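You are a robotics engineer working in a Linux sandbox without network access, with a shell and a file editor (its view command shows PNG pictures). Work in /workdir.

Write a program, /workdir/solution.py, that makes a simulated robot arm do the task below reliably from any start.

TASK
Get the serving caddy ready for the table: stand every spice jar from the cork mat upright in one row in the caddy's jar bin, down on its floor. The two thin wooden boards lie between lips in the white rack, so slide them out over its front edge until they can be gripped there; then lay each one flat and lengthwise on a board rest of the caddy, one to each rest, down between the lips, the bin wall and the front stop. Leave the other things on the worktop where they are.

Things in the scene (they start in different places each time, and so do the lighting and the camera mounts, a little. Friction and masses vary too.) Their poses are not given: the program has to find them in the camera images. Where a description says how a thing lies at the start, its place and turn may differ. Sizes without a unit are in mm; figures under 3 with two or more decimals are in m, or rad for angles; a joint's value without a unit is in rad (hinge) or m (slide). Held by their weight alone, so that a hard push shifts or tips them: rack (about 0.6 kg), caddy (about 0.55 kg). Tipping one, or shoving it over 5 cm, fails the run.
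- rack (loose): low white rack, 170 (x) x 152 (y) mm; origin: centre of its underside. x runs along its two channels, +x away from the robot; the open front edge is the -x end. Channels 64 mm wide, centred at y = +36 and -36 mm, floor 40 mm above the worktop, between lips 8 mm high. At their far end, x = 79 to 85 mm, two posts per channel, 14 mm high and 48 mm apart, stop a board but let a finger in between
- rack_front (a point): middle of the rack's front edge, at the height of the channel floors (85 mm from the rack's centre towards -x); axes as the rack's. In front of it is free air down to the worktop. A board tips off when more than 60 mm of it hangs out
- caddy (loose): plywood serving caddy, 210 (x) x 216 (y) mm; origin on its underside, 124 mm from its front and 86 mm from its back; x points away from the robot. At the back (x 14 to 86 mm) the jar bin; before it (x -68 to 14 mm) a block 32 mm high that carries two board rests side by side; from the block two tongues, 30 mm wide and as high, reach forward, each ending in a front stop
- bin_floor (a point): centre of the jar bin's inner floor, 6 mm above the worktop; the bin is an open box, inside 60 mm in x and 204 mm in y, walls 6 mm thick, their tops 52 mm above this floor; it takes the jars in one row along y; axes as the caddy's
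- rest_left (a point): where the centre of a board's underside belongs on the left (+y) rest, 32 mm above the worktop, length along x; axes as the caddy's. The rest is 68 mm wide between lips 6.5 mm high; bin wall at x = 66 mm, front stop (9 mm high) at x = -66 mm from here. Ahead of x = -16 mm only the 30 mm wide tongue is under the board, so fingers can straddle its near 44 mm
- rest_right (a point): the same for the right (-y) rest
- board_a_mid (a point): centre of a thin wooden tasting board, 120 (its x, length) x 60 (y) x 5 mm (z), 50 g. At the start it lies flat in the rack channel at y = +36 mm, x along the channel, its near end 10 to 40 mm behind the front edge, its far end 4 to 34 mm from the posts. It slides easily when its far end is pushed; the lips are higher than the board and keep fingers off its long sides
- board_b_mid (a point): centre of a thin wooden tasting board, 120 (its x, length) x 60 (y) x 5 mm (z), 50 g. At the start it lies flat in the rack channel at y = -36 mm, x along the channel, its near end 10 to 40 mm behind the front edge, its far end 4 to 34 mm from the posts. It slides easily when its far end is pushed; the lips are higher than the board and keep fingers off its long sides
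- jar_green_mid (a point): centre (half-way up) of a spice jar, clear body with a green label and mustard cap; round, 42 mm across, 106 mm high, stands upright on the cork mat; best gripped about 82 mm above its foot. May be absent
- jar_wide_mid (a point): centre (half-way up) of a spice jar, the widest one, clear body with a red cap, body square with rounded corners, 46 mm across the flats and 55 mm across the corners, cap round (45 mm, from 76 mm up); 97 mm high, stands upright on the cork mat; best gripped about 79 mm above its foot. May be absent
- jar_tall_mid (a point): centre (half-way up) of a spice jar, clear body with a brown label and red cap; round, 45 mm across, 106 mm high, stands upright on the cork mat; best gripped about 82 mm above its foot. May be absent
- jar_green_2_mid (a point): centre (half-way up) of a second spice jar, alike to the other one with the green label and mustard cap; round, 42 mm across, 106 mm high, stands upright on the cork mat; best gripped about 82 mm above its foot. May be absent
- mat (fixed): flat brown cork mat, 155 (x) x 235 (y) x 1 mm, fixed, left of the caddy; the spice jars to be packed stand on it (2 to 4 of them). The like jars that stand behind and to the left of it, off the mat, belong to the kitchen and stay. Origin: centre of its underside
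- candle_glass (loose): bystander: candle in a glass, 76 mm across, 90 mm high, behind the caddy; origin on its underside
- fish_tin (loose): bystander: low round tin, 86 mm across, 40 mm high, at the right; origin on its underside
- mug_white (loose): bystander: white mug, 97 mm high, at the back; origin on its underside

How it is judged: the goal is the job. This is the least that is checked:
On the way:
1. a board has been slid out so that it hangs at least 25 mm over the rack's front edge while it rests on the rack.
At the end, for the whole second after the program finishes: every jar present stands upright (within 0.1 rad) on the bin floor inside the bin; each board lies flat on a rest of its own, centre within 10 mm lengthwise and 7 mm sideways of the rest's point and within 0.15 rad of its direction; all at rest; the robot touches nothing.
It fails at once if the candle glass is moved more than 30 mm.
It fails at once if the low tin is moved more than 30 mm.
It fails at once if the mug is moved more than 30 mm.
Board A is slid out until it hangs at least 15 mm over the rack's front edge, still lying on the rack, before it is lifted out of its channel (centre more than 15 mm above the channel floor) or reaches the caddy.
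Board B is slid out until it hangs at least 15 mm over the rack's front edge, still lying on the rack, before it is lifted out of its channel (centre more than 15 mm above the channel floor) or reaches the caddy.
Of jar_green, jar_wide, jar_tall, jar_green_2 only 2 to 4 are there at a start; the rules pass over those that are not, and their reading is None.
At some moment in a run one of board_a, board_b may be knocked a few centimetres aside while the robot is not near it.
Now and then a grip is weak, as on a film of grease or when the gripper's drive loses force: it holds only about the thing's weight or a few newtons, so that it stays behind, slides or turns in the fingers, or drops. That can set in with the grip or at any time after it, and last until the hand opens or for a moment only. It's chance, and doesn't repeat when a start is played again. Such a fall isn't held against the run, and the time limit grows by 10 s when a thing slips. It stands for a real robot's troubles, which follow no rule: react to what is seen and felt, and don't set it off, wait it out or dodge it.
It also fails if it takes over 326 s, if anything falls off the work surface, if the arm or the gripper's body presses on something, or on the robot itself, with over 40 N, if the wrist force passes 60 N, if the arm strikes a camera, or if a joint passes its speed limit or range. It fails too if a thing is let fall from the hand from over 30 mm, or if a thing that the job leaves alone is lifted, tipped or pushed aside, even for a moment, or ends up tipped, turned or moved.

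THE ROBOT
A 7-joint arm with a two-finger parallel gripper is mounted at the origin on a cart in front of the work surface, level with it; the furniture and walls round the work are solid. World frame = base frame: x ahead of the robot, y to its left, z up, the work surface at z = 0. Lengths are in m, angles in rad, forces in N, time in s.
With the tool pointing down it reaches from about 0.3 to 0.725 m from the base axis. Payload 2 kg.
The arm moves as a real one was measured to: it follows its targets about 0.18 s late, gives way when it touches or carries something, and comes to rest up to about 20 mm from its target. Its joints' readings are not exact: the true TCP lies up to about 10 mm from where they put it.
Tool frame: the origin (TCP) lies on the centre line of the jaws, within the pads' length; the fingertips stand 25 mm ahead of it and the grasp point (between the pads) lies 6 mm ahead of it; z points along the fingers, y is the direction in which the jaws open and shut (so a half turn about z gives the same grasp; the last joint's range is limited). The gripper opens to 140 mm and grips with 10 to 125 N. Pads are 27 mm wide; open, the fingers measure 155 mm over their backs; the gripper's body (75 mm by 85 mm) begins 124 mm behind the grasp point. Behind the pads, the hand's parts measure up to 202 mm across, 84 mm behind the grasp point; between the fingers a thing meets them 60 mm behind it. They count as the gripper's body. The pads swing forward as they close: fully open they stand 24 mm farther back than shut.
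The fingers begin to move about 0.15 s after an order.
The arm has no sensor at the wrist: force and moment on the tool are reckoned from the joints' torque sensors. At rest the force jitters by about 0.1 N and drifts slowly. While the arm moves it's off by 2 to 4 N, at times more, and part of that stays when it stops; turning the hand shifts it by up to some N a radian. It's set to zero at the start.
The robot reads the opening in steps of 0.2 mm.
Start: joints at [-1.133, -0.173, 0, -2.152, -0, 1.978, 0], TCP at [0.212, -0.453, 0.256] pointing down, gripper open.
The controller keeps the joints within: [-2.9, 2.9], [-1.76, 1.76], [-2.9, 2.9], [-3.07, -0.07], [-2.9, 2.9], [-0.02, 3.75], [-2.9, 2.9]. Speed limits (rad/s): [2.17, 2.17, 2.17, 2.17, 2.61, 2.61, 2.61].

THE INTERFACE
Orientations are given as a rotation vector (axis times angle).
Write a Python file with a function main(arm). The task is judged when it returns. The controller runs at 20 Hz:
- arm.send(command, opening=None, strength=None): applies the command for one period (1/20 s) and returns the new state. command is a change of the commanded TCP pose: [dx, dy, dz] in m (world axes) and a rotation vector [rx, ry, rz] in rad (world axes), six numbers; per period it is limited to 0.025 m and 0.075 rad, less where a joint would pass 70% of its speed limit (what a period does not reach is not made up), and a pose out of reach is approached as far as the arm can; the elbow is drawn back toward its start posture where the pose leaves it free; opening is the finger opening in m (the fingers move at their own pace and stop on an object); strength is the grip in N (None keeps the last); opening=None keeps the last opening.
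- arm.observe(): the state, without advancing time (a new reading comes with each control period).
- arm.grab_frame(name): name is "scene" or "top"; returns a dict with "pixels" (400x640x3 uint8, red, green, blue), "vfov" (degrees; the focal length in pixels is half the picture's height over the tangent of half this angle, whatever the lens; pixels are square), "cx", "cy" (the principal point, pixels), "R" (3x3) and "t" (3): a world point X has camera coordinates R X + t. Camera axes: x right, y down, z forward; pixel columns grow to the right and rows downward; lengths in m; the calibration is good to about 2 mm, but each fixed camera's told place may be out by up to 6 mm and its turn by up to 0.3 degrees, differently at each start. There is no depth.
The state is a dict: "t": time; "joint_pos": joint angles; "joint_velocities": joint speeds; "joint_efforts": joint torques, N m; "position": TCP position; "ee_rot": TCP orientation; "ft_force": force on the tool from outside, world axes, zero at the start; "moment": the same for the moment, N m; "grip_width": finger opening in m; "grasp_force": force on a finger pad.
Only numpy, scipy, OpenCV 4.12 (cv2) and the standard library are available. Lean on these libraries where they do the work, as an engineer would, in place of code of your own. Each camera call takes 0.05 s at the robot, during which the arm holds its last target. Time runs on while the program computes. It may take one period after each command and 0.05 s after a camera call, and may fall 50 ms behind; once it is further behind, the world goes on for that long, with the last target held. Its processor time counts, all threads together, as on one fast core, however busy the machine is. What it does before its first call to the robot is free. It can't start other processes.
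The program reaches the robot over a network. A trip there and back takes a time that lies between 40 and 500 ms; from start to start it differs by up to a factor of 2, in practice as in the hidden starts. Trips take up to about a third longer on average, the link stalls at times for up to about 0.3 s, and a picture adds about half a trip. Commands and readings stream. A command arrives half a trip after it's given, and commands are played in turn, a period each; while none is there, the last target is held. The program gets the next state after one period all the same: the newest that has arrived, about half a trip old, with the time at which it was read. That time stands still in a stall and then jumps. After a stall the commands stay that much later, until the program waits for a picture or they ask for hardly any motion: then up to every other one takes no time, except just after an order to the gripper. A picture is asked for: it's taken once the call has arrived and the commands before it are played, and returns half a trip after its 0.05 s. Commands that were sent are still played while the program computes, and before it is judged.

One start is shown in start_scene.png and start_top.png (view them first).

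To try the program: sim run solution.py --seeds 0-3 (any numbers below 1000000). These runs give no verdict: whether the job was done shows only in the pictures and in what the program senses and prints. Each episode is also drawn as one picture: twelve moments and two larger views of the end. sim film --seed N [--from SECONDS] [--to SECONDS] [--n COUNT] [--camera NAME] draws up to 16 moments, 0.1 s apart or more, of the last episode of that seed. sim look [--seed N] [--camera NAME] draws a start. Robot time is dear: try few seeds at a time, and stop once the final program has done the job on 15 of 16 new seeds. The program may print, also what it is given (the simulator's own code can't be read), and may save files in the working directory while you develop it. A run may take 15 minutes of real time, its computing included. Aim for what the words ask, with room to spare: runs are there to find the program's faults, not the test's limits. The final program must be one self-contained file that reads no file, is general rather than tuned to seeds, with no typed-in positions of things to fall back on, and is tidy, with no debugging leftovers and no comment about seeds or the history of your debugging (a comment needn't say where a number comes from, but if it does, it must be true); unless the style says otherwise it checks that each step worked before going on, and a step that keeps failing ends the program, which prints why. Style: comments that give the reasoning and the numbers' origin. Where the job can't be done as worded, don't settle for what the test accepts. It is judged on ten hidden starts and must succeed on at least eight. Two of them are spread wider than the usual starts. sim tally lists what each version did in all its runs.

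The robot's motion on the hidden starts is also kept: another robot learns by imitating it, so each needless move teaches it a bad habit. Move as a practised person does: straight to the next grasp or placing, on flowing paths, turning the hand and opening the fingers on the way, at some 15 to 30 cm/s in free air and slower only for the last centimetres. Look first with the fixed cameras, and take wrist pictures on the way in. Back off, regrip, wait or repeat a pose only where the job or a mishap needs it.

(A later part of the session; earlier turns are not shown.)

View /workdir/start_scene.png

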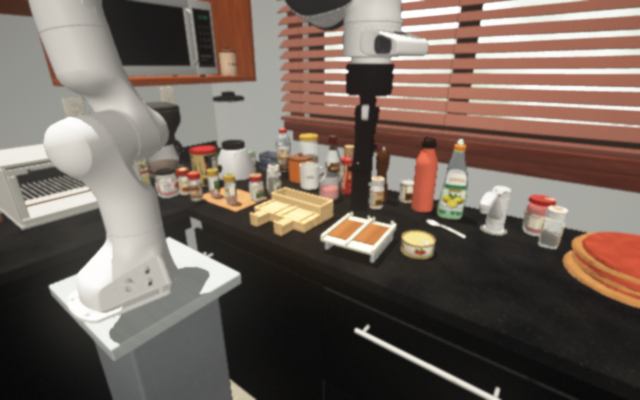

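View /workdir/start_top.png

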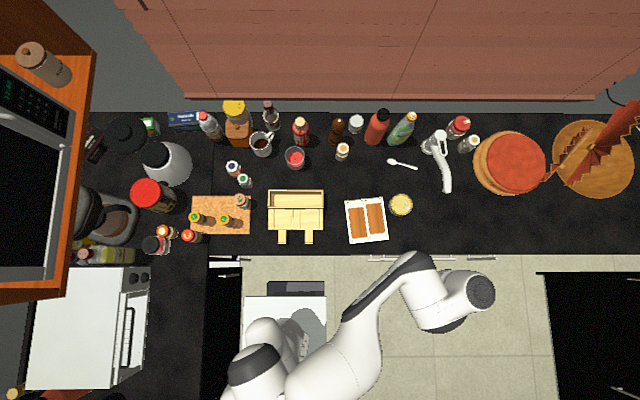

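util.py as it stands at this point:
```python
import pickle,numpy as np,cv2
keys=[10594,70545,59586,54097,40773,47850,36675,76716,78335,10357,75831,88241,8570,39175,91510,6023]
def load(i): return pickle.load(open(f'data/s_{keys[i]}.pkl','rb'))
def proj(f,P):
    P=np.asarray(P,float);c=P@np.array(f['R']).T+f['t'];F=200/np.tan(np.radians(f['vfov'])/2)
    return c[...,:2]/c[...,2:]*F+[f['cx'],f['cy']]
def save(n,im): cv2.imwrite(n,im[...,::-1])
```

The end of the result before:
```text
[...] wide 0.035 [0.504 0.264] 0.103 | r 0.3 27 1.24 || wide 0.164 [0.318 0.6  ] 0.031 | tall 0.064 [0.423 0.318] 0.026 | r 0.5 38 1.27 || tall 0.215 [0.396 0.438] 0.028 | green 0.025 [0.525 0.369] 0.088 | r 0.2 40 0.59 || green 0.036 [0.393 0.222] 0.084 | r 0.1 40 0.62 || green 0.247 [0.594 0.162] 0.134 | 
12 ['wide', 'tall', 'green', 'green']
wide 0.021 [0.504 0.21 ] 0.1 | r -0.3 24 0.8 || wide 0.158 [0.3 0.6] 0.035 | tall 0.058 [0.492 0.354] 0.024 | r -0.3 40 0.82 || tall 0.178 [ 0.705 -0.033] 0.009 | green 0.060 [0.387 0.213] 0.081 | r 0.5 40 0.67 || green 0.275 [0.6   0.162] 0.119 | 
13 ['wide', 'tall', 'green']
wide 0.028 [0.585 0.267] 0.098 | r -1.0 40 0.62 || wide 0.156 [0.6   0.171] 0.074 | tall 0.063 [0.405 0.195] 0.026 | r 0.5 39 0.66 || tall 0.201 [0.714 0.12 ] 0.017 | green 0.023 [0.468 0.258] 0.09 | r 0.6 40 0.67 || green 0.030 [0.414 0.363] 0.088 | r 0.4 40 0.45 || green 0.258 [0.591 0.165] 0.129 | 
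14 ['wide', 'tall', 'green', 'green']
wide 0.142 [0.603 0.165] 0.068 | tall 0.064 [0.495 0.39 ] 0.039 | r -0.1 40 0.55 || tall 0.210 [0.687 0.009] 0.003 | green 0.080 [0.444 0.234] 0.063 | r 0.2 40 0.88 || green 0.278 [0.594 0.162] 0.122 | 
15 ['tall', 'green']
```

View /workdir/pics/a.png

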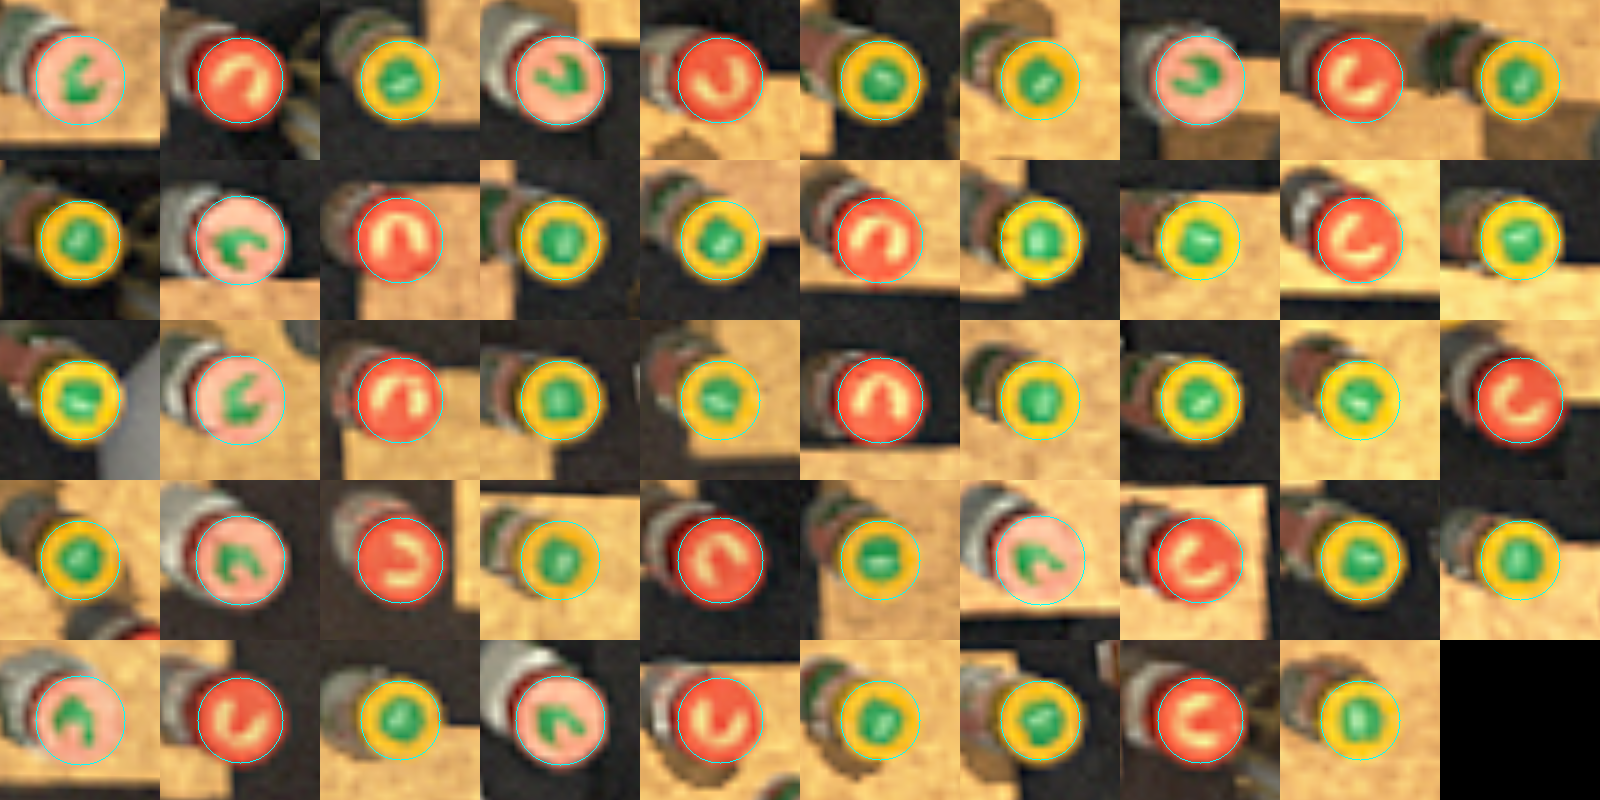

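```bash
cd /workdir; cat > e2b.py <<'E'
import pickle
Ro=Rotation
def hand(yaw,tilt): return Ro.from_euler('z',yaw)*Ro.from_euler('y',-tilt)*Ro.from_euler('x',np.pi)
def main(arm):
    v=View(arm.grab_frame('top')); rack,_=find_fixture(v,RACK,rack_colour)
    s=arm.observe(); log=[]; pics=[]
    P=np.array(s['position']); R=Ro.from_rotvec(s['ee_rot'])
    def go(p,r,T,op=None,hold=.6,pic=False,tag='',lin=False):
        nonlocal P,R
        p0=P.copy(); R0=R; rv=(r*R0.inv()).as_rotvec(); n=int(T*20)
        for i in range(1,n+1+int(hold*20)):
            u=min(i/n,1); u=u if lin else u**3*(10-15*u+6*u*u)
            pn=p0+(np.array(p)-p0)*u; Rn=Ro.from_rotvec(rv*u)*R0
            s=arm.send(np.r_[pn-P,(Rn*R.inv()).as_rotvec()],opening=op); P=pn;R=Rn
            log.append((P.copy(),R.as_rotvec(),s,tag))
        if pic: pics.append((s,{n:arm.grab_frame(n) for n in('top','scene')}))
    H=hand(rack.yaw,.45)
    tip=lambda x,y,z: rack.world([x,y,z])-H.apply([0,0,.025])
    go(tip(0,.036,.08),H,2.5,0.0,pic=True)
    go(tip(0,.036,.035),H,2,lin=True,pic=True,tag='down')
    go(tip(-.06,.036,.035),H,2,lin=True,pic=True,tag='drag')
    go(tip(-.06,.036,.12),H,1,pic=True,tag='up')
    c=np.array([.47,-.05,.16]);H=hand(0,.3)
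    go(c,H,1.5)
    for k in range(6):
        for sg in (1,-1,0):
            d=np.zeros(6);d[k]=sg*(.02 if k<3 else .08)
            go(c+d[:3],Ro.from_rotvec(d[3:])*H,1.2 if sg<0 else .6,hold=.3,lin=True,tag='id%d'%k)
    pickle.dump((log,pics,rack.__dict__),open('data/e2.pkl','wb'))
E
cat vis.py e2b.py > e2.py; sim run e2.py --seeds 1; cat > t2.py <<'E'
from util import *
from scipy.spatial.transform import Rotation as Ro
log,pics,rack=pickle.load(open('data/e2.pkl','rb'))
np.set_printoptions(precision=1,suppress=True,linewidth=200)
for P,r,s,tag in log[::2]:
  if tag in('down','drag','up'):print(tag,'%.2f'%s['t'],P*1e3,s['position']*1e3,(Ro.from_rotvec(s['ee_rot'])*Ro.from_rotvec(r).inv()).as_rotvec()*1e3,s['ft_force'])
rows=[]
for s,f in pics:
  r=[]
  for n in f:
    u,v=proj(f[n],s['position']).astype(int); im=f[n]['pixels'][v-40:v+30,u-35:u+35]
    im=(255*(im/255.)**.7).astype('uint8');im=cv2.resize(im,None,fx=7,fy=7,interpolation=cv2.INTER_NEAREST)
    tip=s['position']+Ro.from_rotvec(s['ee_rot']).apply([0,0,.025]);q=(proj(f[n],tip)-[u-35,v-40]+.5)*7
    cv2.circle(im,tuple(q.astype(int)),3,(0,255,255),-1);r.append(im)
  rows.append(np.vstack(r))
save('pics/a.png',np.hstack(rows))
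E
python3 t2.py
```

View /workdir/pics/a.png

```text
seed 1: ran (35.18 s)
  peaks (forces smoothed over 0.04 s; joint_speed as a share of its limit): {'wrist_N': 14.65, 'joint_speed': 0.45}
seed 1 drawn, picture: /workdir/pics/film_18_1.png
1 run
down 3.76 [ 501.2 -247.4  101.4] [ 494.6 -242.4  100.4] [15.9 15.7  2. ] [-0.5  5.8  1.2]
down 3.86 [ 501.2 -247.4   99.1] [ 494.6 -242.4  100.4] [15.9 15.7  2. ] [-0.5  6.   1.3]
down 3.96 [ 501.2 -247.4   96.9] [ 494.7 -242.4  100.4] [15.9 15.4  1.9] [-0.6  5.9  1.6]
down 4.06 [ 501.2 -247.4   94.6] [ 494.8 -242.4  100. ] [16.2 14.   1.4] [-0.8  5.9  1.2]
down 4.16 [ 501.2 -247.4   92.4] [ 495.  -242.3   98.7] [16.4 12.9  1.2] [-0.4  5.8  1.2]
down 4.26 [ 501.2 -247.4   90.1] [ 494.9 -242.1   96.5] [16.5 12.7  1.4] [-0.1  5.   1.5]
down 4.36 [ 501.2 -247.4   87.9] [ 494.7 -241.9   93.9] [16.8 13.1  1.5] [-1.1  5.9  0.6]
down 4.46 [ 501.2 -247.4   85.6] [ 494.4 -241.8   91.3] [17.1 13.5  1.5] [-0.5  4.5  1.2]
down 4.56 [ 501.2 -247.4   83.4] [ 494.2 -241.7   88.9] [17.2 13.6  1.6] [-0.1  5.1  0.8]
down 4.66 [ 501.2 -247.4   81.1] [ 494.2 -241.7   86.7] [17.4 13.5  1.6] [-0.6  4.7  1.7]
down 4.76 [ 501.2 -247.4   78.9] [ 494.1 -241.8   84.5] [17.6 13.2  1.6] [-0.2  5.3  2.1]
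down 4.86 [ 501.2 -247.4   76.6] [ 494.1 -241.9   82.4] [17.9 13.   1.6] [0.6 4.8 2.5]
down 4.96 [ 501.2 -247.4   74.4] [ 494.1 -242.    80.2] [18.  12.8  1.6] [0.2 4.3 1.8]
down 5.06 [ 501.2 -247.4   72.1] [ 494.  -242.2   78. ] [18.3 12.6  1.6] [-0.   5.   2.1]
down 5.16 [ 501.2 -247.4   69.9] [ 495.  -242.6   77.8] [17.8  9.2  1.3] [0.2 5.6 4. ]
down 5.26 [ 501.2 -247.4   67.6] [ 495.8 -243.1   77.7] [17.6  6.   0.9] [-0.5  6.4  5.6]
down 5.36 [ 501.2 -247.4   65.4] [ 496.4 -243.4   77.6] [17.3  2.7  0.6] [-1.   6.1  6.9]
down 5.46 [ 501.2 -247.4   63.1] [ 497.1 -243.8   77.5] [17.2 -0.7  0.3] [-1.7  5.9  8.5]
down 5.56 [ 501.2 -247.4   60.9] [ 497.6 -243.7   77.4] [17.8 -3.8  0.4] [-2.1  6.3  9.5]
down 5.66 [ 501.2 -247.4   58.6] [ 498.1 -243.7   77.4] [18.1 -7.1  0.4] [-3.3  6.5 10.5]
down 5.76 [ 501.2 -247.4   57.5] [ 498.9 -243.5   77.3] [ 17.8 -10.4   0.5] [-3.1  6.1 11.9]
down 5.86 [ 501.2 -247.4   57.5] [ 499.8 -243.4   77.2] [ 17.4 -13.8   0.3] [-3.6  5.8 12.4]
down 5.96 [ 501.2 -247.4   57.5] [ 500.8 -243.2   77.2] [ 16.8 -17.1   0.4] [-4.3  6.8 12.9]
down 6.06 [ 501.2 -247.4   57.5] [ 501.2 -243.2   77.2] [ 16.4 -18.3   0.7] [-5.1  6.6 13.4]
down 6.16 [ 501.2 -247.4   57.5] [ 501.2 -243.2   77.3] [ 16.3 -18.5   0.9] [-5.4  6.7 13.4]
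down 6.26 [ 501.2 -247.4   57.5] [ 501.2 -243.2   77.3] [ 16.2 -18.5   0.9] [-5.5  6.8 13.4]
drag 6.80 [ 499.7 -247.6   57.5] [ 501.1 -243.2   77.2] [ 16.2 -18.4   0.9] [-5.9  6.8 13.6]
drag 6.90 [ 496.8 -248.    57.5] [ 501.2 -243.2   77.2] [ 16.1 -18.5   0.9] [-5.9  6.8 13.6]
drag 7.00 [ 493.8 -248.3   57.5] [ 501.2 -243.2   77.2] [ 16.1 -18.5   1. ] [-4.8  6.6 13.3]
drag 7.10 [ 490.8 -248.7   57.5] [ 501.2 -243.2   77.2] [ 16.1 -19.6   1.2] [-5.2  6.5 12.9]
drag 7.20 [ 487.8 -249.    57.5] [ 501.2 -243.3   77.2] [ 16.2 -21.3   1.6] [-4.9  6.8 13.5]
drag 7.30 [ 484.9 -249.4   57.5] [ 501.1 -243.4   77.2] [ 16.4 -23.    1.8] [-4.9  7.5 14.7]
drag 7.40 [ 481.9 -249.8   57.5] [ 501.  -243.5   77.1] [ 16.6 -24.8   2. ] [-4.5  8.1 16.4]
drag 7.50 [ 478.9 -250.1   57.5] [ 500.9 -243.5   77.1] [ 16.8 -26.7   2.2] [-3.1  8.4 15.1]
drag 7.60 [ 475.9 -250.5   57.5] [ 500.8 -243.5   77.1] [ 16.8 -28.6   2.7] [-1.3  8.5 14.2]
drag 7.70 [ 472.9 -250.8   57.5] [ 500.6 -243.5   77.1] [ 16.8 -30.4   3.2] [ 1.   8.3 13.3]
drag 7.80 [ 470.  -251.2   57.5] [ 500.2 -243.9   77.2] [ 16.5 -32.    3.6] [ 1.9  7.9 13.6]
drag 7.90 [ 467.  -251.6   57.5] [ 498.6 -245.    77.1] [ 15.4 -33.    3.3] [ 2.7  7.4 12.7]
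drag 8.00 [ 464.  -251.9   57.5] [ 496.3 -246.4   77.1] [ 13.9 -33.6   2.8] [ 3.5  7.2 13.6]
drag 8.10 [ 461.  -252.3   57.5] [ 493.4 -247.2   77.1] [ 12.7 -33.9   2.4] [ 2.8  7.8 13.7]
drag 8.20 [ 458.1 -252.6   57.5] [ 490.4 -247.6   77.1] [ 11.5 -33.8   2.2] [ 2.9  8.2 13.3]
drag 8.30 [ 455.1 -253.    57.5] [ 487.5 -248.    77.1] [ 10.5 -33.8   2. ] [ 2.3  7.3 13.3]
drag 8.40 [ 452.1 -253.4   57.5] [ 484.6 -248.4   77. ] [  9.3 -33.8   1.9] [ 2.3  8.  13. ]
drag 8.50 [ 449.1 -253.7   57.5] [ 481.7 -248.8   77. ] [  8.3 -33.7   1.6] [ 2.3  7.8 13.4]
drag 8.60 [ 446.1 -254.1   57.5] [ 479.  -249.1   77. ] [  7.2 -33.7   1.7] [ 2.2  8.3 13.2]
drag 8.70 [ 443.2 -254.5   57.5] [ 476.3 -249.5   77. ] [  6.1 -33.6   1.4] [ 2.2  7.8 13.2]
drag 8.80 [ 441.7 -254.6   57.5] [ 473.5 -249.9   76.9] [  5.  -33.5   1.1] [ 2.4  8.9 13.3]
drag 8.90 [ 441.7 -254.6   57.5] [ 470.7 -250.2   76.9] [  3.7 -33.3   1. ] [ 2.1  8.3 13.9]
drag 9.00 [ 441.7 -254.6   57.5] [ 467.8 -250.6   76.9] [  2.5 -33.1   0.6] [ 2.2  8.8 12.7]
drag 9.10 [ 441.7 -254.6   57.5] [ 465.7 -250.9   76.9] [  1.7 -32.7   0.4] [ 2.8  7.5 12.6]
drag 9.20 [ 441.7 -254.6   57.5] [ 464.8 -251.    76.9] [  1.3 -32.4   0.1] [ 2.8  7.5 13.4]
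drag 9.30 [ 441.7 -254.6   57.5] [ 464.5 -251.    76.9] [  1.3 -32.3   0.2] [ 2.8  8.  13.3]
up 9.85 [ 441.7 -254.6   57.6] [ 464.6 -251.1   76.9] [  1.2 -32.3   0.2] [ 2.8  8.  13.3]
up 9.95 [ 441.7 -254.6   59.8] [ 464.5 -251.1   76.9] [  1.3 -32.3   0.1] [ 2.8  8.  13.3]
up 10.05 [ 441.7 -254.6   66.3] [ 464.5 -251.1   76.9] [  1.2 -32.3   0.2] [ 2.9  8.1 13.3]
up 10.15 [ 441.7 -254.6   77.5] [ 464.4 -251.3   77. ] [  1.2 -32.4  -0.3] [ 2.9  7.6 12.5]
up 10.25 [ 441.7 -254.6   92.1] [ 463.5 -252.    77.1] [  0.9 -32.3  -2.2] [2.3 7.  8.7]
up 10.35 [ 441.7 -254.6  107.9] [ 460.4 -253.4   77.4] [ -3.5 -26.4   2.2] [1.3 6.2 5.3]
up 10.45 [ 441.7 -254.6  122.5] [ 454.8 -254.9   78.3] [ -6.2 -10.5   5.3] [0.7 6.  1.7]
up 10.55 [ 441.7 -254.6  133.7] [ 450.2 -257.3   83.6] [-7.2  3.2  5.4] [-0.5  5.3 -0.6]
up 10.65 [ 441.7 -254.6  140.2] [ 449.6 -258.8   95.9] [-6.1  6.4  5.2] [-0.1  5.3  0.5]
up 10.75 [ 441.7 -254.6  142.4] [ 450.7 -259.4  111.8] [-5.6  2.5  4.8] [0.1 4.4 1.1]
up 10.85 [ 441.7 -254.6  142.5] [ 451.6 -259.1  126.3] [-5.9 -3.7  4.2] [0.4 5.8 1.9]
up 10.95 [ 441.7 -254.6  142.5] [ 451.4 -258.3  136.1] [-6.7 -8.8  3.3] [-0.4  5.1  1.5]
up 11.05 [ 441.7 -254.6  142.5] [ 450.4 -257.5  140.1] [ -7.2 -10.8   2.6] [0.7 5.9 1.6]
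up 11.15 [ 441.7 -254.6  142.5] [ 448.8 -257.2  140. ] [-7.1 -9.4  1.9] [0.7 5.  0.8]
up 11.25 [ 441.7 -254.6  142.5] [ 447.3 -257.4  138.9] [-6.5 -7.   1.3] [-0.1  4.4  0.9]
up 11.35 [ 441.7 -254.6  142.5] [ 446.2 -257.9  138.3] [-6.5 -5.6  0.8] [0.6 4.7 1. ]
```

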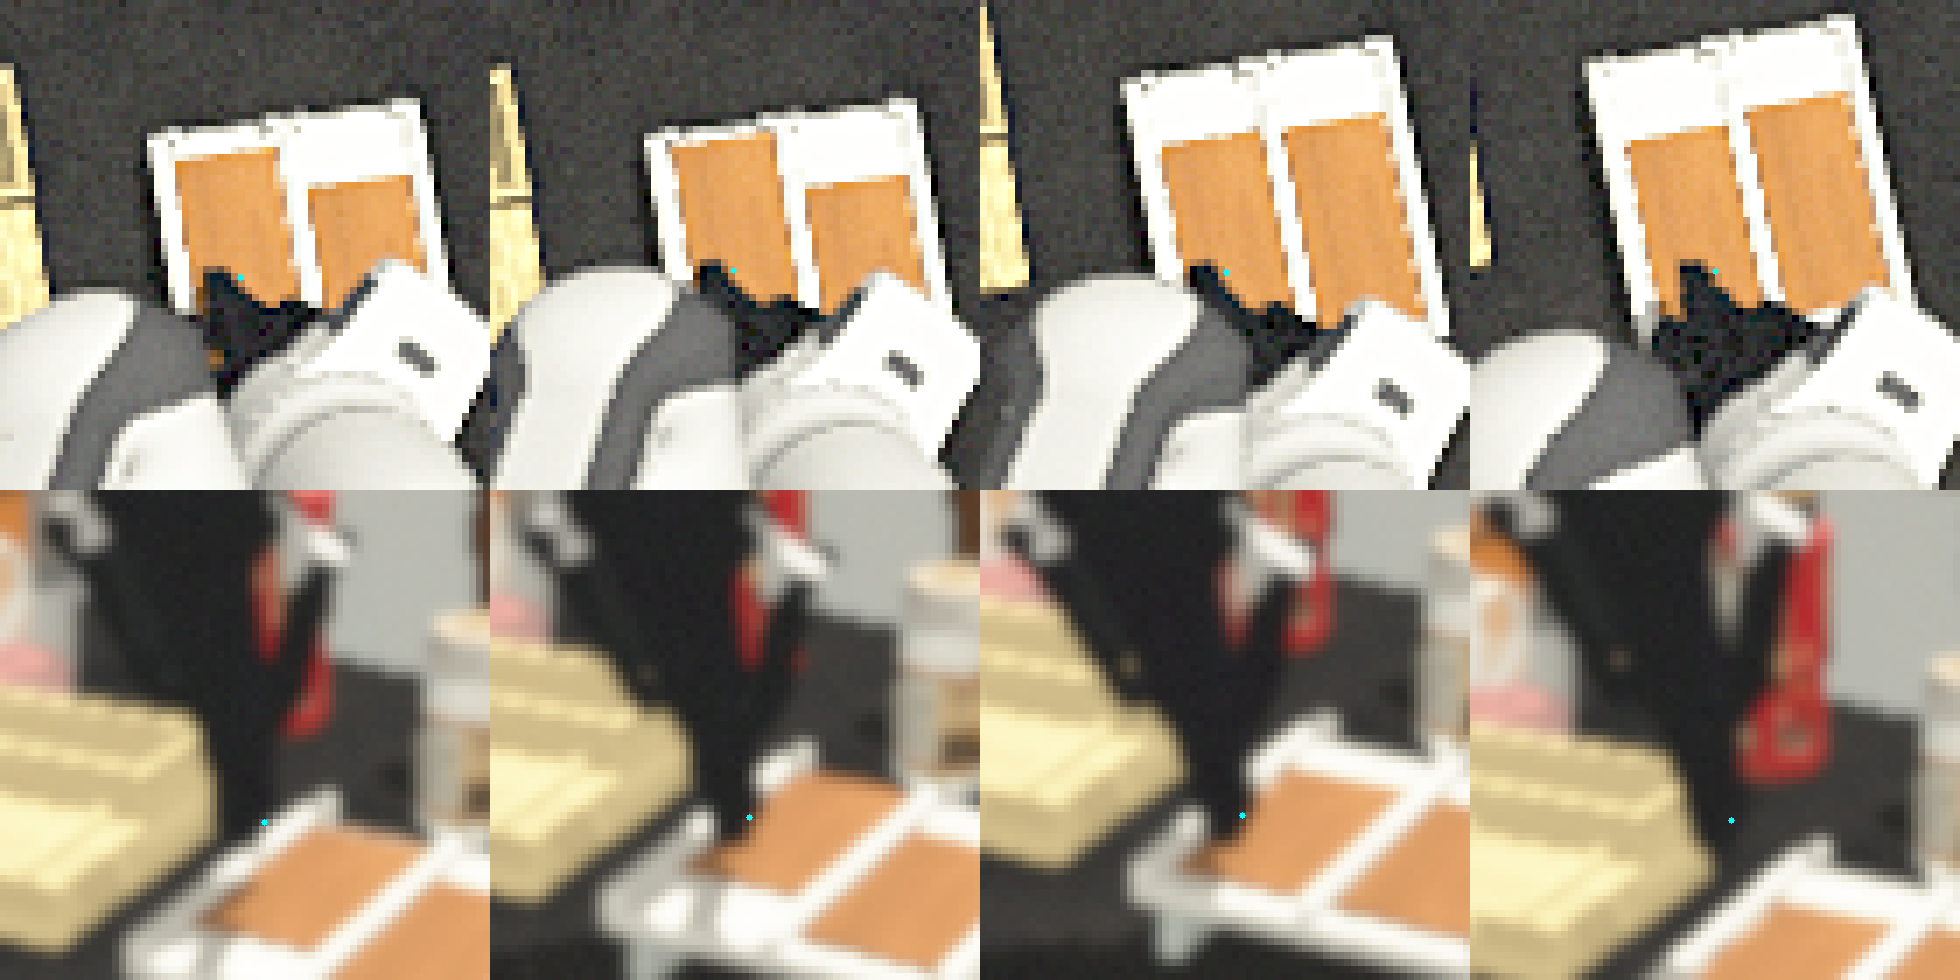

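```bash
cd /workdir; cat > kin.py <<'E'
import numpy as np
from scipy.spatial.transform import Rotation as Ro
DH=[(0,.333,0),(0,0,-1),(0,.316,1),(.0825,0,1),(-.0825,.384,-1),(0,0,1),(.088,0,1)]
def frames(q):
    T=np.eye(4);o=[]
    for (a,d,k),t in zip(DH,q):
        ca,sa=(1,0) if k==0 else (0,k);c,s=np.cos(t),np.sin(t)
        T=T@np.array([[c,-s,0,a],[s*ca,c*ca,-sa,-sa*d],[s*sa,c*sa,ca,ca*d],[0,0,0,1]]);o.append(T)
    return o
L=0.107+.212
def jac(q,p):
    F=frames(q);return np.array([np.r_[np.cross(T[:3,2],p-T[:3,3]),T[:3,2]] for T in F]).T
E
cat > t3.py <<'E'
from util import *; from kin import *
import matplotlib; matplotlib.use('Agg'); import matplotlib.pyplot as plt
E
python3 t3.py; cat > t3.py <<'E'
from util import *; from kin import *
log,pics,rack=pickle.load(open('data/e2.pkl','rb'))
np.set_printoptions(precision=1,suppress=True,linewidth=220)
for P,r,s,tag in log[::150]:
  T=frames(s['joint_pos'])[-1];print(T[:3,:3].T@(s['position']-T[:3,3])*1e3,(Ro.from_matrix(T[:3,:3]).inv()*Ro.from_rotvec(s['ee_rot'])).as_rotvec()*1e3)
I=[l for l in log if l[3].startswith('id')];q0=I[0][2]['joint_pos']
for i in range(0,len(I)-6,3):
  P,r,_,tag=I[i];s=I[i+6][2]
  e=np.r_[P-s['position'],(Ro.from_rotvec(r)*Ro.from_rotvec(s['ee_rot']).inv()).as_rotvec()]
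  J=jac(s['joint_pos'],s['position'])
  print(tag,e*1e3,np.linalg.pinv(J)@e*1e3,(s['joint_velocities']*1e3).round().astype(int))
print(J.round(2).tolist())
E
python3 t3.py
```

```text
[ -0.   -0.  325.9] [ 0. -0. -0.]
[  0.   -0.  325.9] [0. 0. 0.]
[  0.   -0.  325.9] [ 0.  0. -0.]
[  0.   -0.  325.9] [ 0.  0. -0.]
[  0.   -0.  325.9] [ 0.  0. -0.]
id0 [-2.1  0.9  1.6  0.3  8.9 -4.1] [ -4.1  -6.8   4.4   4.1  -6.8 -18.6  11.9] [  82    3  -84    0 -105    0   83]
id0 [ 2.9  0.7  1.9  2.3  6.5 -3.8] [ -5.9   8.2   5.1  16.7  -7.9 -14.3  12. ] [  72   46  -73   30 -105   -1   90]
id0 [ 5.2  0.2  1.9  2.5  4.5 -4. ] [ -6.8  15.2   5.3  21.8  -8.5 -10.5  11.9] [  64   92  -72   83 -101    1   83]
id0 [ 5.8  0.   1.7  1.6  2.9 -4.1] [-6.8 16.6  5.8 21.7 -9.  -7.3 12.4] [ 65 114 -73 103 -97   1  75]
id0 [ 5.6 -0.1  2.1 -0.5  0.8 -4.3] [ -6.7  13.6   6.6  19.2 -10.   -5.2  13.7] [ 77  71 -88  49 -64   2  44]
id0 [ 4.7 -0.1  2.7 -2.1 -1.2 -4.4] [-5.8  7.9  6.6 15.  -9.4 -4.3 13.7] [ 82  22 -90   6 -53   0  35]
id0 [ 3.  -0.2  2.6 -3.6 -1.1 -4.6] [-5.5  2.8  6.8  9.7 -9.5 -4.  14. ] [ 92  -1 -96   0 -29   0  10]
id0 [-1.7 -0.4  2.5 -5.9 -1.  -5.3] [ -4.3 -12.3   6.2  -4.4  -8.3  -4.6  13.4] [  89    1 -101  -18  -24   -1    5]
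id0 [-4.3 -0.4  4.3 -8.3 -4.4 -5.7] [ -3.3 -26.9   6.  -14.4  -7.3  -5.5  13.4] [ 82 -20 -94 -52 -23  -1   5]
id0 [-5.4 -0.2  5.9 -9.3 -7.2 -5.8] [ -2.6 -35.7   5.9 -19.1  -6.4  -6.6  13.4] [ 79 -74 -88 -84 -25   0   6]
id0 [-5.9  0.   6.1 -8.7 -7.2 -5.7] [ -2.3 -37.9   5.8 -19.9  -5.8  -8.1  12.9] [  74 -105  -84  -99  -24    0   10]
id0 [-6.1  0.2  5.7 -7.5 -5.8 -5.4] [ -2.3 -37.4   5.4 -19.3  -5.2 -10.   12.1] [  71 -114  -78 -106  -25   -1   10]
id0 [-6.3  0.4  5.4 -6.3 -4.5 -5.2] [ -2.2 -36.9   5.1 -18.3  -4.6 -12.2  11.5] [  66 -113  -74 -105  -27    0   12]
id0 [-6.5  0.7  5.4 -5.2 -3.3 -4.9] [ -2.  -37.2   4.8 -17.5  -4.1 -14.7  11. ] [  61 -110  -69 -102  -27   -2   10]
id0 [-6.1  0.9  5.1 -4.  -1.9 -4.5] [ -1.9 -34.8   4.6 -15.1  -3.7 -16.4  10.5] [ 47 -64 -49 -51 -36  -3  27]
id0 [-4.9  0.8  4.6 -3.2 -0.8 -4.5] [ -2.4 -29.    4.7 -10.9  -3.9 -16.   10.4] [ 43 -13 -44 -11 -34   0  27]
id0 [-3.2  0.7  4.5 -2.7 -0.9 -4.4] [ -2.6 -22.7   4.8  -6.1  -4.  -14.6  10.3] [ 35   0 -32   0 -45   3  38]
id0 [ 1.7  0.3  4.3 -1.6 -1.2 -4.2] [ -3.5  -5.4   5.2   7.9  -4.6 -11.2  10.6] [ 36   1 -26   7 -44   0  42]
id0 [ 4.9 -0.   3.  -0.4  0.8 -4.1] [-4.3 10.3  5.3 18.1 -5.1 -7.9 10.2] [ 33  36 -24  52 -43   0  47]
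id0 [ 6.2 -0.3  1.8 -0.2  1.8 -4.3] [-4.8 17.8  5.4 21.6 -5.6 -4.8 10.2] [ 31  89 -24  87 -43   0  40]
id0 [ 6.1 -0.5  1.9 -1.2  0.3 -4.4] [-4.9 16.1  5.7 19.7 -6.2 -3.  10.7] [ 30  69 -37  53 -30   0  25]
id0 [ 5.  -0.3  2.8 -2.1 -2.2 -4.3] [-4.4  9.1  5.9 15.1 -5.9 -2.8 10.9] [ 32  24 -39  13 -29  -1  17]
id1 [ 4.9  0.1  3.1 -2.5 -3.1 -3.8] [-3.8  7.2  6.3 13.8 -5.7 -2.5 11.2] [ 48   2   0   0 -28   2  74]
id1 [ 4.5  0.7  3.1 -3.3 -3.6 -4.1] [-3.8  5.3  8.1 11.9 -6.4 -1.7 13.6] [ 79   0   1   0 -33  -1 102]
id1 [ 4.1  0.6  3.1 -4.5 -4.2 -4.3] [-4.6  3.5  9.2 10.1 -7.8 -1.  14.9] [ 77   1  -1   1 -32   2 102]
id1 [ 3.8  0.9  3.2 -5.6 -4.7 -4.3] [-4.9  1.9 10.7  8.5 -8.9 -0.3 16.7] [ 71   1  -1   0 -31   2  99]
id1 [ 3.6  0.8  3.1 -5.8 -5.1 -4.6] [-5.1  1.  10.8  7.6 -9.1  0.1 17. ] [ 29   0   0  -1 -23   0  49]
id1 [ 3.5 -0.   3.2 -4.9 -5.4 -4.7] [-5.   1.1  8.1  7.6 -7.7  0.2 13.6] [  6   1   0  -1 -23   3  24]
id1 [ 3.6 -0.5  3.1 -3.7 -5.5 -3.9] [-4.2  1.8  5.5  7.9 -5.9  0.2  9.7] [  2  -4 -54   0 -29   0   0]
id1 [ 3.9 -1.   3.  -4.  -5.3  2.4] [-2.4  3.7  1.6  9.2 -4.8  0.3  0.4] [  4   0 -90  -1 -41   0  -1]
id1 [ 4.3 -0.8  2.7 -5.  -4.8 10.5] [ 0.3  5.8 -1.2 10.6 -4.1  0.2 -8.4] [  5   0 -86   0 -36   0   0]
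id1 [ 4.7 -1.1  2.6 -5.9 -4.4 16.2] [  1.7   8.   -3.6  12.3  -4.    0.1 -15.3] [  5   0 -84   1 -19   0 -45]
id1 [ 5.2 -1.4  2.5 -6.4 -4.  17.7] [  1.8  10.   -4.2  14.1  -4.3  -0.  -17.1] [  0   5 -83   0 -15  -3 -67]
id1 [ 5.5 -1.7  2.6 -6.8 -3.8 17.9] [  1.7  11.2  -4.2  15.4  -4.7  -0.3 -17.3] [  3  13 -84   9  -9   2 -73]
id1 [ 5.5 -2.   2.5 -7.4 -3.4 17.9] [  1.2  11.6  -4.1  15.8  -5.3  -0.6 -17.2] [  0  17 -81  14  -6   0 -77]
id1 [ 5.3 -2.5  2.5 -7.9 -2.9 17.4] [  0.5  11.5  -4.2  15.9  -6.   -1.1 -17.1] [  0  19 -77  16  -5   0 -74]
id1 [ 5.1 -2.5  2.6 -8.4 -2.9 17.6] [  0.4  10.8  -3.9  15.6  -6.5  -1.4 -16.8] [  2  12 -26  11  -5  -1 -21]
id1 [ 5.  -2.   2.7 -8.1 -3.2 17.4] [  0.8   9.8  -3.1  14.8  -6.2  -1.4 -15.7] [-2  3  1  1 -6  2 -1]
id1 [ 4.9 -1.1  2.7 -7.7 -3.3 15.1] [  0.8   8.7  -0.8  13.9  -6.2  -1.2 -11.1] [31 -2  0 -1  0 -1  0]
id1 [ 4.4  0.6  2.7 -7.7 -3.3  8.1] [-0.9  6.   6.1 11.2 -8.1 -0.5  2.5] [55  1  1 -1 -2  0  0]
id1 [ 3.9  1.5  2.7 -7.9 -3.4  0.2] [ -3.6   3.5  12.2   8.8 -10.6   0.1  15.8] [57 -1  4  1 -2  2 27]
id1 [ 3.4  2.1  2.7 -8.7 -3.7 -2.5] [ -4.9   1.1  15.4   6.5 -12.4   0.6  21.6] [40 -2 40  0 -8  2 76]
id1 [ 3.   1.7  2.7 -8.8 -4.1 -3.7] [ -5.7  -0.3  15.4   5.1 -12.8   1.   22.3] [ 25   0   6   0 -10  -1  33]
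id1 [ 2.9  1.2  2.7 -8.5 -4.2 -3.8] [ -5.8  -0.3  14.    5.1 -12.3   1.   20.6] [ 1  3 -1 -2 -7 -1  7]
id2 [ 2.8  1.3  4.3 -7.8 -4.3 -3.6] [ -5.6  -3.9  13.5   6.7 -11.8  -4.4  20.2] [  0   3   0  12 -16   0  12]
id2 [ 0.9  1.8  7.2 -6.1 -0.4 -3.4] [ -5.8 -14.4  12.8   8.3 -12.  -20.6  20.3] [  2  -3  -1  42 -19  -1  17]
id2 [-1.5  2.   8.5 -4.9  3.5 -3.2] [ -6.  -22.2  12.1   7.3 -12.  -31.5  20. ] [ -1 -36   1  52 -17 -78  16]
id2 [-2.3  1.8  8.6 -4.7  4.  -3.5] [ -5.9 -24.3  11.4   6.1 -11.6 -33.   19.2] [   0  -63   -1   46  -15 -107   18]
id2 [-2.7  1.8  7.6 -4.4  6.  -3.4] [ -5.8 -22.   11.    6.2 -11.2 -32.8  18.4] [  0 -42   1   9  -9 -35  10]
id2 [-2.6  1.7  6.5 -3.9  6.8 -3.4] [ -5.4 -18.6  10.4   6.1 -10.3 -30.2  17.5] [ 2 -3  1  0 -7 -6  7]
id2 [-2.6  1.6  4.8 -3.8  6.7 -3.4] [ -5.  -15.4  10.    4.   -9.6 -24.9  16.5] [ 3  3 -1 -1  0 -1  3]
id2 [-1.9  1.3  0.6 -4.1  5.2 -3.7] [-4.3 -5.7  9.3 -0.7 -8.1 -8.9 14.8] [  4   7   1 -21   0   0   1]
id2 [ 0.6  0.6 -0.6 -5.1 -2.3 -4.4] [-3.7  1.   8.6 -2.7 -6.7  7.2 13.3] [  5  38   1 -30   0  -1   0]
id2 [  3.4   0.   -0.4  -6.4 -12.2  -4.9] [-3.   3.9  7.9 -4.7 -5.3 22.2 12. ] [  3  58   1 -28  -1  44   1]
id2 [  3.9  -0.1  -0.5  -6.1 -15.   -5. ] [-2.4  4.6  7.  -5.8 -4.1 26.7 10.7] [  9  72   1 -34   3  98  -1]
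id2 [  4.   -0.2  -0.4  -5.3 -15.7  -5. ] [-1.9  4.3  6.  -6.  -3.  27.1  9.5] [  7  78  -1 -36   2 107   2]
id2 [  4.   -0.2  -0.2  -4.4 -16.1  -5.1] [-1.4  4.1  5.  -5.9 -1.8 27.   8.3] [  9  76  -5 -33   0 111   0]
id2 [  3.9  -0.2  -0.2  -3.9 -16.1  -4.9] [-0.9  4.3  4.4 -5.8 -1.  27.   7.4] [ 13  78 -11 -33  -1 111  -1]
id2 [  4.2  -0.2   0.4  -3.9 -17.8  -4.7] [-0.7  2.8  4.  -6.1 -0.7 27.4  6.9] [11 40 -8 -4  0 31 -1]
id2 [  4.1  -0.2   1.3  -4.2 -18.3  -4.7] [-1.   0.1  4.2 -6.1 -1.2 25.3  7.3] [ 5  0 -5  1  1  1  0]
id2 [  4.1  -0.3   3.   -4.4 -18.3  -4.6] [-1.6 -3.8  4.6 -4.5 -2.2 19.7  8.1] [ 2  3 -1 -2  0  1 -2]
id2 [  3.6  -0.2   7.4  -4.3 -17.   -4.4] [ -2.8 -15.    5.3  -0.4  -4.3   3.2  10. ] [  1 -16   2  14   0   0  -2]
id2 [ 1.2  0.1  8.7 -3.1 -9.5 -4.4] [ -4.  -21.6   5.6   1.8  -6.  -13.2  11.4] [  0 -49  -1  17  -9  -3  11]
id2 [-1.5  0.5  8.4 -1.2  0.5 -4. ] [ -4.5 -24.1   5.4   4.2  -6.5 -28.4  11.7] [  2 -66   0  22 -16 -43  13]
id2 [-2.3  0.6  7.7 -0.5  5.  -3.8] [ -4.7 -22.7   5.3   5.9  -6.8 -33.1  11.6] [  2 -43  -2   1  -5 -24   3]
id2 [-2.3  0.7  6.6 -0.3  6.2 -3.8] [ -4.5 -19.4   5.3   6.   -6.4 -31.1  11.3] [ 1 -3 -3  1 -4 -1  2]
id3 [-1.8  1.3  6.8  3.2  5.1 -1.2] [ -0.5 -18.8   1.    6.9  -0.4 -31.    4.2] [  66    0 -116   -1   -3  -18    0]
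id3 [-0.8  3.6  7.1 15.2  2.8  6.8] [ 12.6 -17.  -12.7   9.1  19.4 -31.7 -18.8] [  86    0 -154   11   18  -33  -13]
id3 [-0.2  4.9  7.  20.3  1.4 12.3] [ 18.5 -15.2 -18.6  10.3  27.7 -31.2 -29.9] [  84   -1 -147   17  160  -43 -155]
id3 [ 0.2  5.3  6.7 21.4  1.  13.8] [ 19.1 -13.1 -19.1  11.1  28.5 -30.4 -31.3] [  76   -1 -143   21  183  -51 -182]
id3 [ 0.4  5.9  6.3 23.5  1.1 13.9] [ 20.2 -11.6 -19.8  11.6  30.7 -30.3 -32. ] [ 17  -1 -35   9  41 -13 -45]
id3 [ 0.3  5.7  6.2 21.7  1.1 13.8] [ 18.8 -11.6 -18.   11.2  28.  -29.5 -29.6] [ 6 -2  2 -1  7 -2  0]
id3 [ 0.3  5.1  6.2 15.   1.1 12.6] [ 13.7 -12.2 -11.   10.   18.2 -27.3 -19.9] [ 7  0  3 -2 -2  1  1]
id3 [-0.   2.8  6.2 -2.5  1.1  6.4] [ -1.3 -14.2   7.3   6.2  -8.  -20.9   7.8] [  0   1  72  -1 -33   2  -2]
id3 [ -0.3  -1.    6.3 -11.1  -1.3  -4.2] [-12.4 -16.2  14.4   2.6 -21.2 -14.9  23.3] [ -13   -4  108    0 -158    2  164]
id3 [ -0.3  -3.4   6.4 -14.2  -5.   -8.2] [-16.1 -18.1  14.5  -0.6 -24.4  -9.6  25.2] [ -72   -1  141    0 -183   -2  190]
id3 [ -0.2  -3.7   6.5 -15.6  -8.5  -9. ] [-16.4 -19.7  14.9  -3.5 -24.7  -5.1  25.7] [ -88   -2  143   -1 -190   -1  186]
id3 [ -0.   -3.5   6.6 -16.5 -11.5  -8.9] [-16.  -21.2  15.5  -6.1 -24.6  -1.2  26.2] [ -87   -3  142    1 -191    1  191]
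id3 [ -0.   -3.5   6.5 -17.3 -13.9  -8.8] [-15.9 -22.1  15.7  -8.4 -24.8   2.2  26.4] [ -83   -5  143    0 -193    1  195]
id3 [ -0.2  -3.7   6.3 -17.9 -15.4  -8.7] [-15.9 -22.6  15.7 -10.3 -25.    4.7  26.3] [ -81   -4  141    0 -196    0  199]
id3 [ -0.3  -4.2   6.1 -19.8 -16.1  -8.2] [-17.2 -23.   16.3 -11.4 -27.3   6.2  27. ] [-14   1  33  -2 -46  -2  53]
id3 [ -0.2  -4.1   6.1 -17.9 -16.3  -8. ] [-15.7 -22.8  14.3 -11.3 -24.5   6.2  24.2] [ -4   1   0   0 -11  -1   6]
id3 [ -0.2  -3.8   6.1 -11.3 -16.3  -7.4] [-10.7 -22.5   7.  -10.8 -14.6   5.4  14.3] [  2   0 -13   0  -1  -1   2]
id3 [  0.1  -0.9   6.1   5.8 -15.8  -0.2] [  5.5 -21.2 -10.8  -8.9  12.1   3.  -13.8] [  1   0 -87  -2  25   1  -6]
id3 [  0.5   3.1   6.   13.4 -14.5   9.3] [ 16.5 -19.9 -16.7  -6.9  25.4   0.1 -27.8] [  51    1 -142    0  157    0 -165]
id3 [  0.6   4.5   5.9  15.2 -12.6  11.8] [ 19.  -18.5 -16.9  -4.4  27.7  -3.6 -29.6] [  89    1 -154    0  183    1 -184]
id3 [  0.6   4.9   5.9  17.3 -11.1  11.7] [ 20.1 -17.5 -18.   -2.7  30.   -6.3 -31. ] [ 30   0 -46   0  34   0 -42]
id3 [  0.6   4.5   5.9  15.6 -10.9  11.3] [ 18.5 -17.5 -16.6  -2.6  27.3  -6.4 -28.9] [ 9 -2  1 -2  4  0  0]
id4 [ 0.5  4.   5.8 15.6 -4.5 10.3] [ 17.  -13.7 -15.9   4.1  25.4 -15.7 -27.1] [  1   0   2  11   0 -29   3]
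id4 [ 1.9  3.6  5.3 14.   5.3  9.6] [ 13.8  -2.3 -12.2  17.8  20.4 -27.4 -21.9] [   0    0    3   83    1 -175    2]
id4 [ 3.   3.2  3.2 11.7 10.4  8.7] [ 10.7   9.1  -8.4  23.9  15.6 -26.8 -16.7] [  -1   22    1  114   -1 -201   -2]
id4 [ 3.2  2.8  1.8  9.1 13.6  7.7] [  7.9  15.1  -5.   26.3  11.  -25.9 -11.9] [  -1   66   -1  131   -2 -189   -1]
id4 [ 2.1  2.8  1.6  7.5 16.2  7.3] [  6.4  13.6  -2.9  25.3   8.1 -28.9  -8.8] [  1  59  -2  64   1 -37   0]
id4 [ 1.3  2.9  2.3  7.1 13.1  7.2] [  6.3   7.5  -2.9  20.6   8.2 -27.1  -8.9] [ 1 24  1 12  0  0 -1]
id4 [1.4 2.9 2.7 7.  5.6 7.3] [  6.8   2.3  -3.7  13.3   9.7 -17.6 -10.5] [ 0  2  0  0 -1  1  0]
id4 [  1.4   2.8   2.8   6.9 -14.3   7.3] [  8.5 -10.4  -6.2  -7.7  14.2  10.4 -15.1] [  1   2   0 -13   3  33   1]
id4 [ -0.    3.2   3.6   8.5 -24.    7.9] [ 10.8 -22.6  -9.1 -21.3  18.9  21.2 -19.9] [  0  -4  -1 -86   0 176  -1]
id4 [ -0.9   3.6   5.4  10.9 -28.4   8.8] [ 13.8 -31.1 -12.7 -26.2  23.9  21.5 -25.2] [  -1  -43   -2 -126    0  198    0]
id4 [ -1.    3.8   6.1  12.1 -30.    9.9] [ 16.4 -33.6 -15.5 -27.   26.7  21.3 -28.8] [  12  -73  -15 -137   27  193  -24]
id4 [ -0.8   3.7   6.1  11.9 -30.1  10.2] [ 17.8 -33.  -16.9 -26.6  26.7  21.7 -29.2] [  22  -77  -24 -139   36  195  -39]
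id4 [ -0.7   3.7   6.   11.4 -30.   10.2] [ 19.  -32.  -17.8 -26.   26.2  22.  -29. ] [  25  -73  -29 -139   40  200  -40]
id4 [ -0.6   3.5   6.   10.9 -30.   10.1] [ 20.1 -31.4 -18.9 -25.5  25.5  22.  -28.7] [  32  -65  -30 -134   39  205  -42]
id4 [  0.6   3.4   6.5  10.6 -32.4   9.9] [ 21.1 -29.4 -19.8 -23.6  25.5  24.6 -28.6] [ 11 -43 -12 -58   6  44  -6]
id4 [  1.3   3.2   6.3  10.5 -30.    9.8] [ 20.8 -25.4 -19.7 -19.3  24.6  21.9 -28. ] [  3 -16  -1  -7   3   3  -2]
id4 [  1.2   3.2   6.   10.6 -22.8   9.8] [ 19.5 -21.6 -18.3 -12.5  22.8  11.7 -26. ] [ 1  1  0 -1  0  0  0]
id4 [ 1.2  3.2  5.9 10.6 -3.2  9.6] [ 15.5 -12.2 -13.9   6.9  17.1 -17.6 -20. ] [  1  -1   1  21   0 -55   1]
id4 [2.3 2.7 5.3 8.5 5.4 8.6] [ 11.   -2.3  -9.1  18.2  11.5 -27.2 -14.1] [  -1    1    0   92    0 -190    2]
id4 [ 3.1  2.   3.3  5.6 10.   7.2] [  6.8   7.9  -4.5  23.    6.2 -26.   -8.4] [  -1   15    0  117   -2 -207    0]
id4 [ 2.2  1.8  1.6  3.9 14.9  6.4] [  4.3  11.4  -1.7  23.5   2.8 -27.5  -4.7] [  1  31   1  51   2 -43   1]
id4 [ 1.6  1.8  2.   3.6 12.5  6.3] [  4.2   7.6  -1.6  19.8   2.8 -25.3  -4.8] [-1 20 -1  6  0  2 -2]
id5 [ 1.9  1.8  2.7  4.2 10.9 10.2] [  6.5   6.   -4.9  19.9   5.2 -25.6 -11.4] [  1   7   1   0   0  -4 -71]
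id5 [ 2.   1.9  2.8  8.7 10.  15. ] [ 12.    6.1 -13.   20.3  13.  -25.9 -24.5] [   6    1  -16    5    1  -10 -136]
id5 [ 2.2  2.7  2.7 12.8  9.5 15.8] [ 15.9   6.6 -16.7  20.4  19.2 -25.6 -29.4] [  35    3  -65    6   -1  -12 -164]
id5 [ 2.3  3.7  2.7 16.1  8.9 15.5] [ 18.7   6.8 -18.4  20.4  23.7 -25.3 -31.2] [  42    3  -70    8    8  -13 -169]
id5 [ 2.3  4.2  2.7 17.1  8.8 16.8] [ 20.2   6.6 -19.3  20.4  25.5 -25.5 -33.1] [  9   4 -16   5   8  -4 -52]
id5 [ 2.3  4.1  2.7 17.6  8.6 13.5] [ 19.2   6.4 -18.2  20.2  25.3 -25.3 -29.5] [  3   1   1   1   3   1 -12]
id5 [ 2.3  4.1  2.7 17.5  8.5  6.9] [ 16.3   6.1 -14.2  19.7  23.2 -24.8 -20.2] [ 0  1  1  0  4 -1  1]
id5 [ 2.3  4.1  2.7 15.9  8.3 -7.9] [  9.    5.5  -3.7  18.5  16.7 -23.    2.7] [-1  3  1  0  2  1 89]
id5 [  2.3   3.8   2.7  10.9   8.  -11.5] [  3.8   4.9   3.7  17.3   8.8 -21.2  14.1] [  1  -2  18   1  -1  -1 143]
id5 [  2.    1.8   2.7   5.5   7.7 -13.1] [ -1.8   4.4   6.9  16.2   1.1 -19.5  18.6] [ -1  -2  48  -1   1   1 175]
id5 [  1.8  -0.6   2.7   0.9   7.3 -14.3] [ -7.    4.    8.   15.4  -5.4 -18.2  20.3] [-28   2  70  -1   0  -2 177]
id5 [  1.7  -1.7   2.7  -2.8   6.9 -13.8] [-10.    3.6   9.8  14.6 -10.2 -17.   21.9] [-50   1  72  -1   0   0 164]
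id5 [  1.6  -2.2   2.6  -6.1   6.8 -12.7] [-12.3   3.3  12.1  14.1 -14.6 -16.2  23.9] [-51   0  72  -2   1   0 162]
id5 [  1.6  -2.8   2.7  -9.6   6.6 -11.7] [-14.7   3.   14.4  13.7 -19.2 -15.6  25.8] [-45  -1  70  -1   2   0 168]
id5 [  1.5  -3.4   2.7 -11.7   6.5 -12.4] [-16.9   2.7  16.   13.5 -22.2 -15.3  28.2] [-5  2 14 -1 -1  1 50]
id5 [  1.5  -3.4   2.7 -12.4   6.6  -9.1] [-16.    2.8  14.8  13.5 -22.2 -15.3  24.4] [ 0  0  0  0 -6 -1 15]
id5 [  1.5  -3.4   2.7 -12.2   6.6  -2.6] [-13.1   2.9  10.8  13.7 -20.  -15.5  15.1] [-1  0  3  1 -2  0  0]
id5 [  1.5  -3.4   2.7 -10.6   6.3  12.2] [ -5.7   3.2   0.2  14.  -13.4 -16.2  -7.9] [  1  -1  -1   0   0   1 -91]
id5 [ 1.5 -3.   2.7 -5.6  6.  15.9] [ -0.4   3.5  -7.   14.6  -5.4 -17.  -19.2] [   0    0  -22    1    0    1 -146]
id5 [ 1.8 -0.8  2.7 -0.4  6.1 17.8] [  5.4   3.9  -9.9  15.2   2.3 -17.9 -23.6] [   1   -1  -53    0    3    1 -177]
[[0.05, -0.17, 0.04, 0.5, 0.01, 0.28, 0.0], [0.47, 0.02, 0.37, -0.06, 0.07, -0.05, -0.0], [-0.0, -0.47, -0.0, 0.51, 0.0, 0.18, 0.0], [0.0, 0.12, -0.36, -0.11, 0.7, -0.15, 0.3], [0.0, 0.99, 0.04, -0.99, -0.08, -0.99, -0.01], [1.0, 0.0, 0.93, 0.0, -0.71, -0.04, -0.95]]
Traceback (most recent call last):
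  File "/workdir/t3.py", line 2, in <module>
    import matplotlib; matplotlib.use('Agg'); import matplotlib.pyplot as plt
    ^^^^^^^^^^^^^^^^^
ModuleNotFoundError: No module named 'matplotlib'
```

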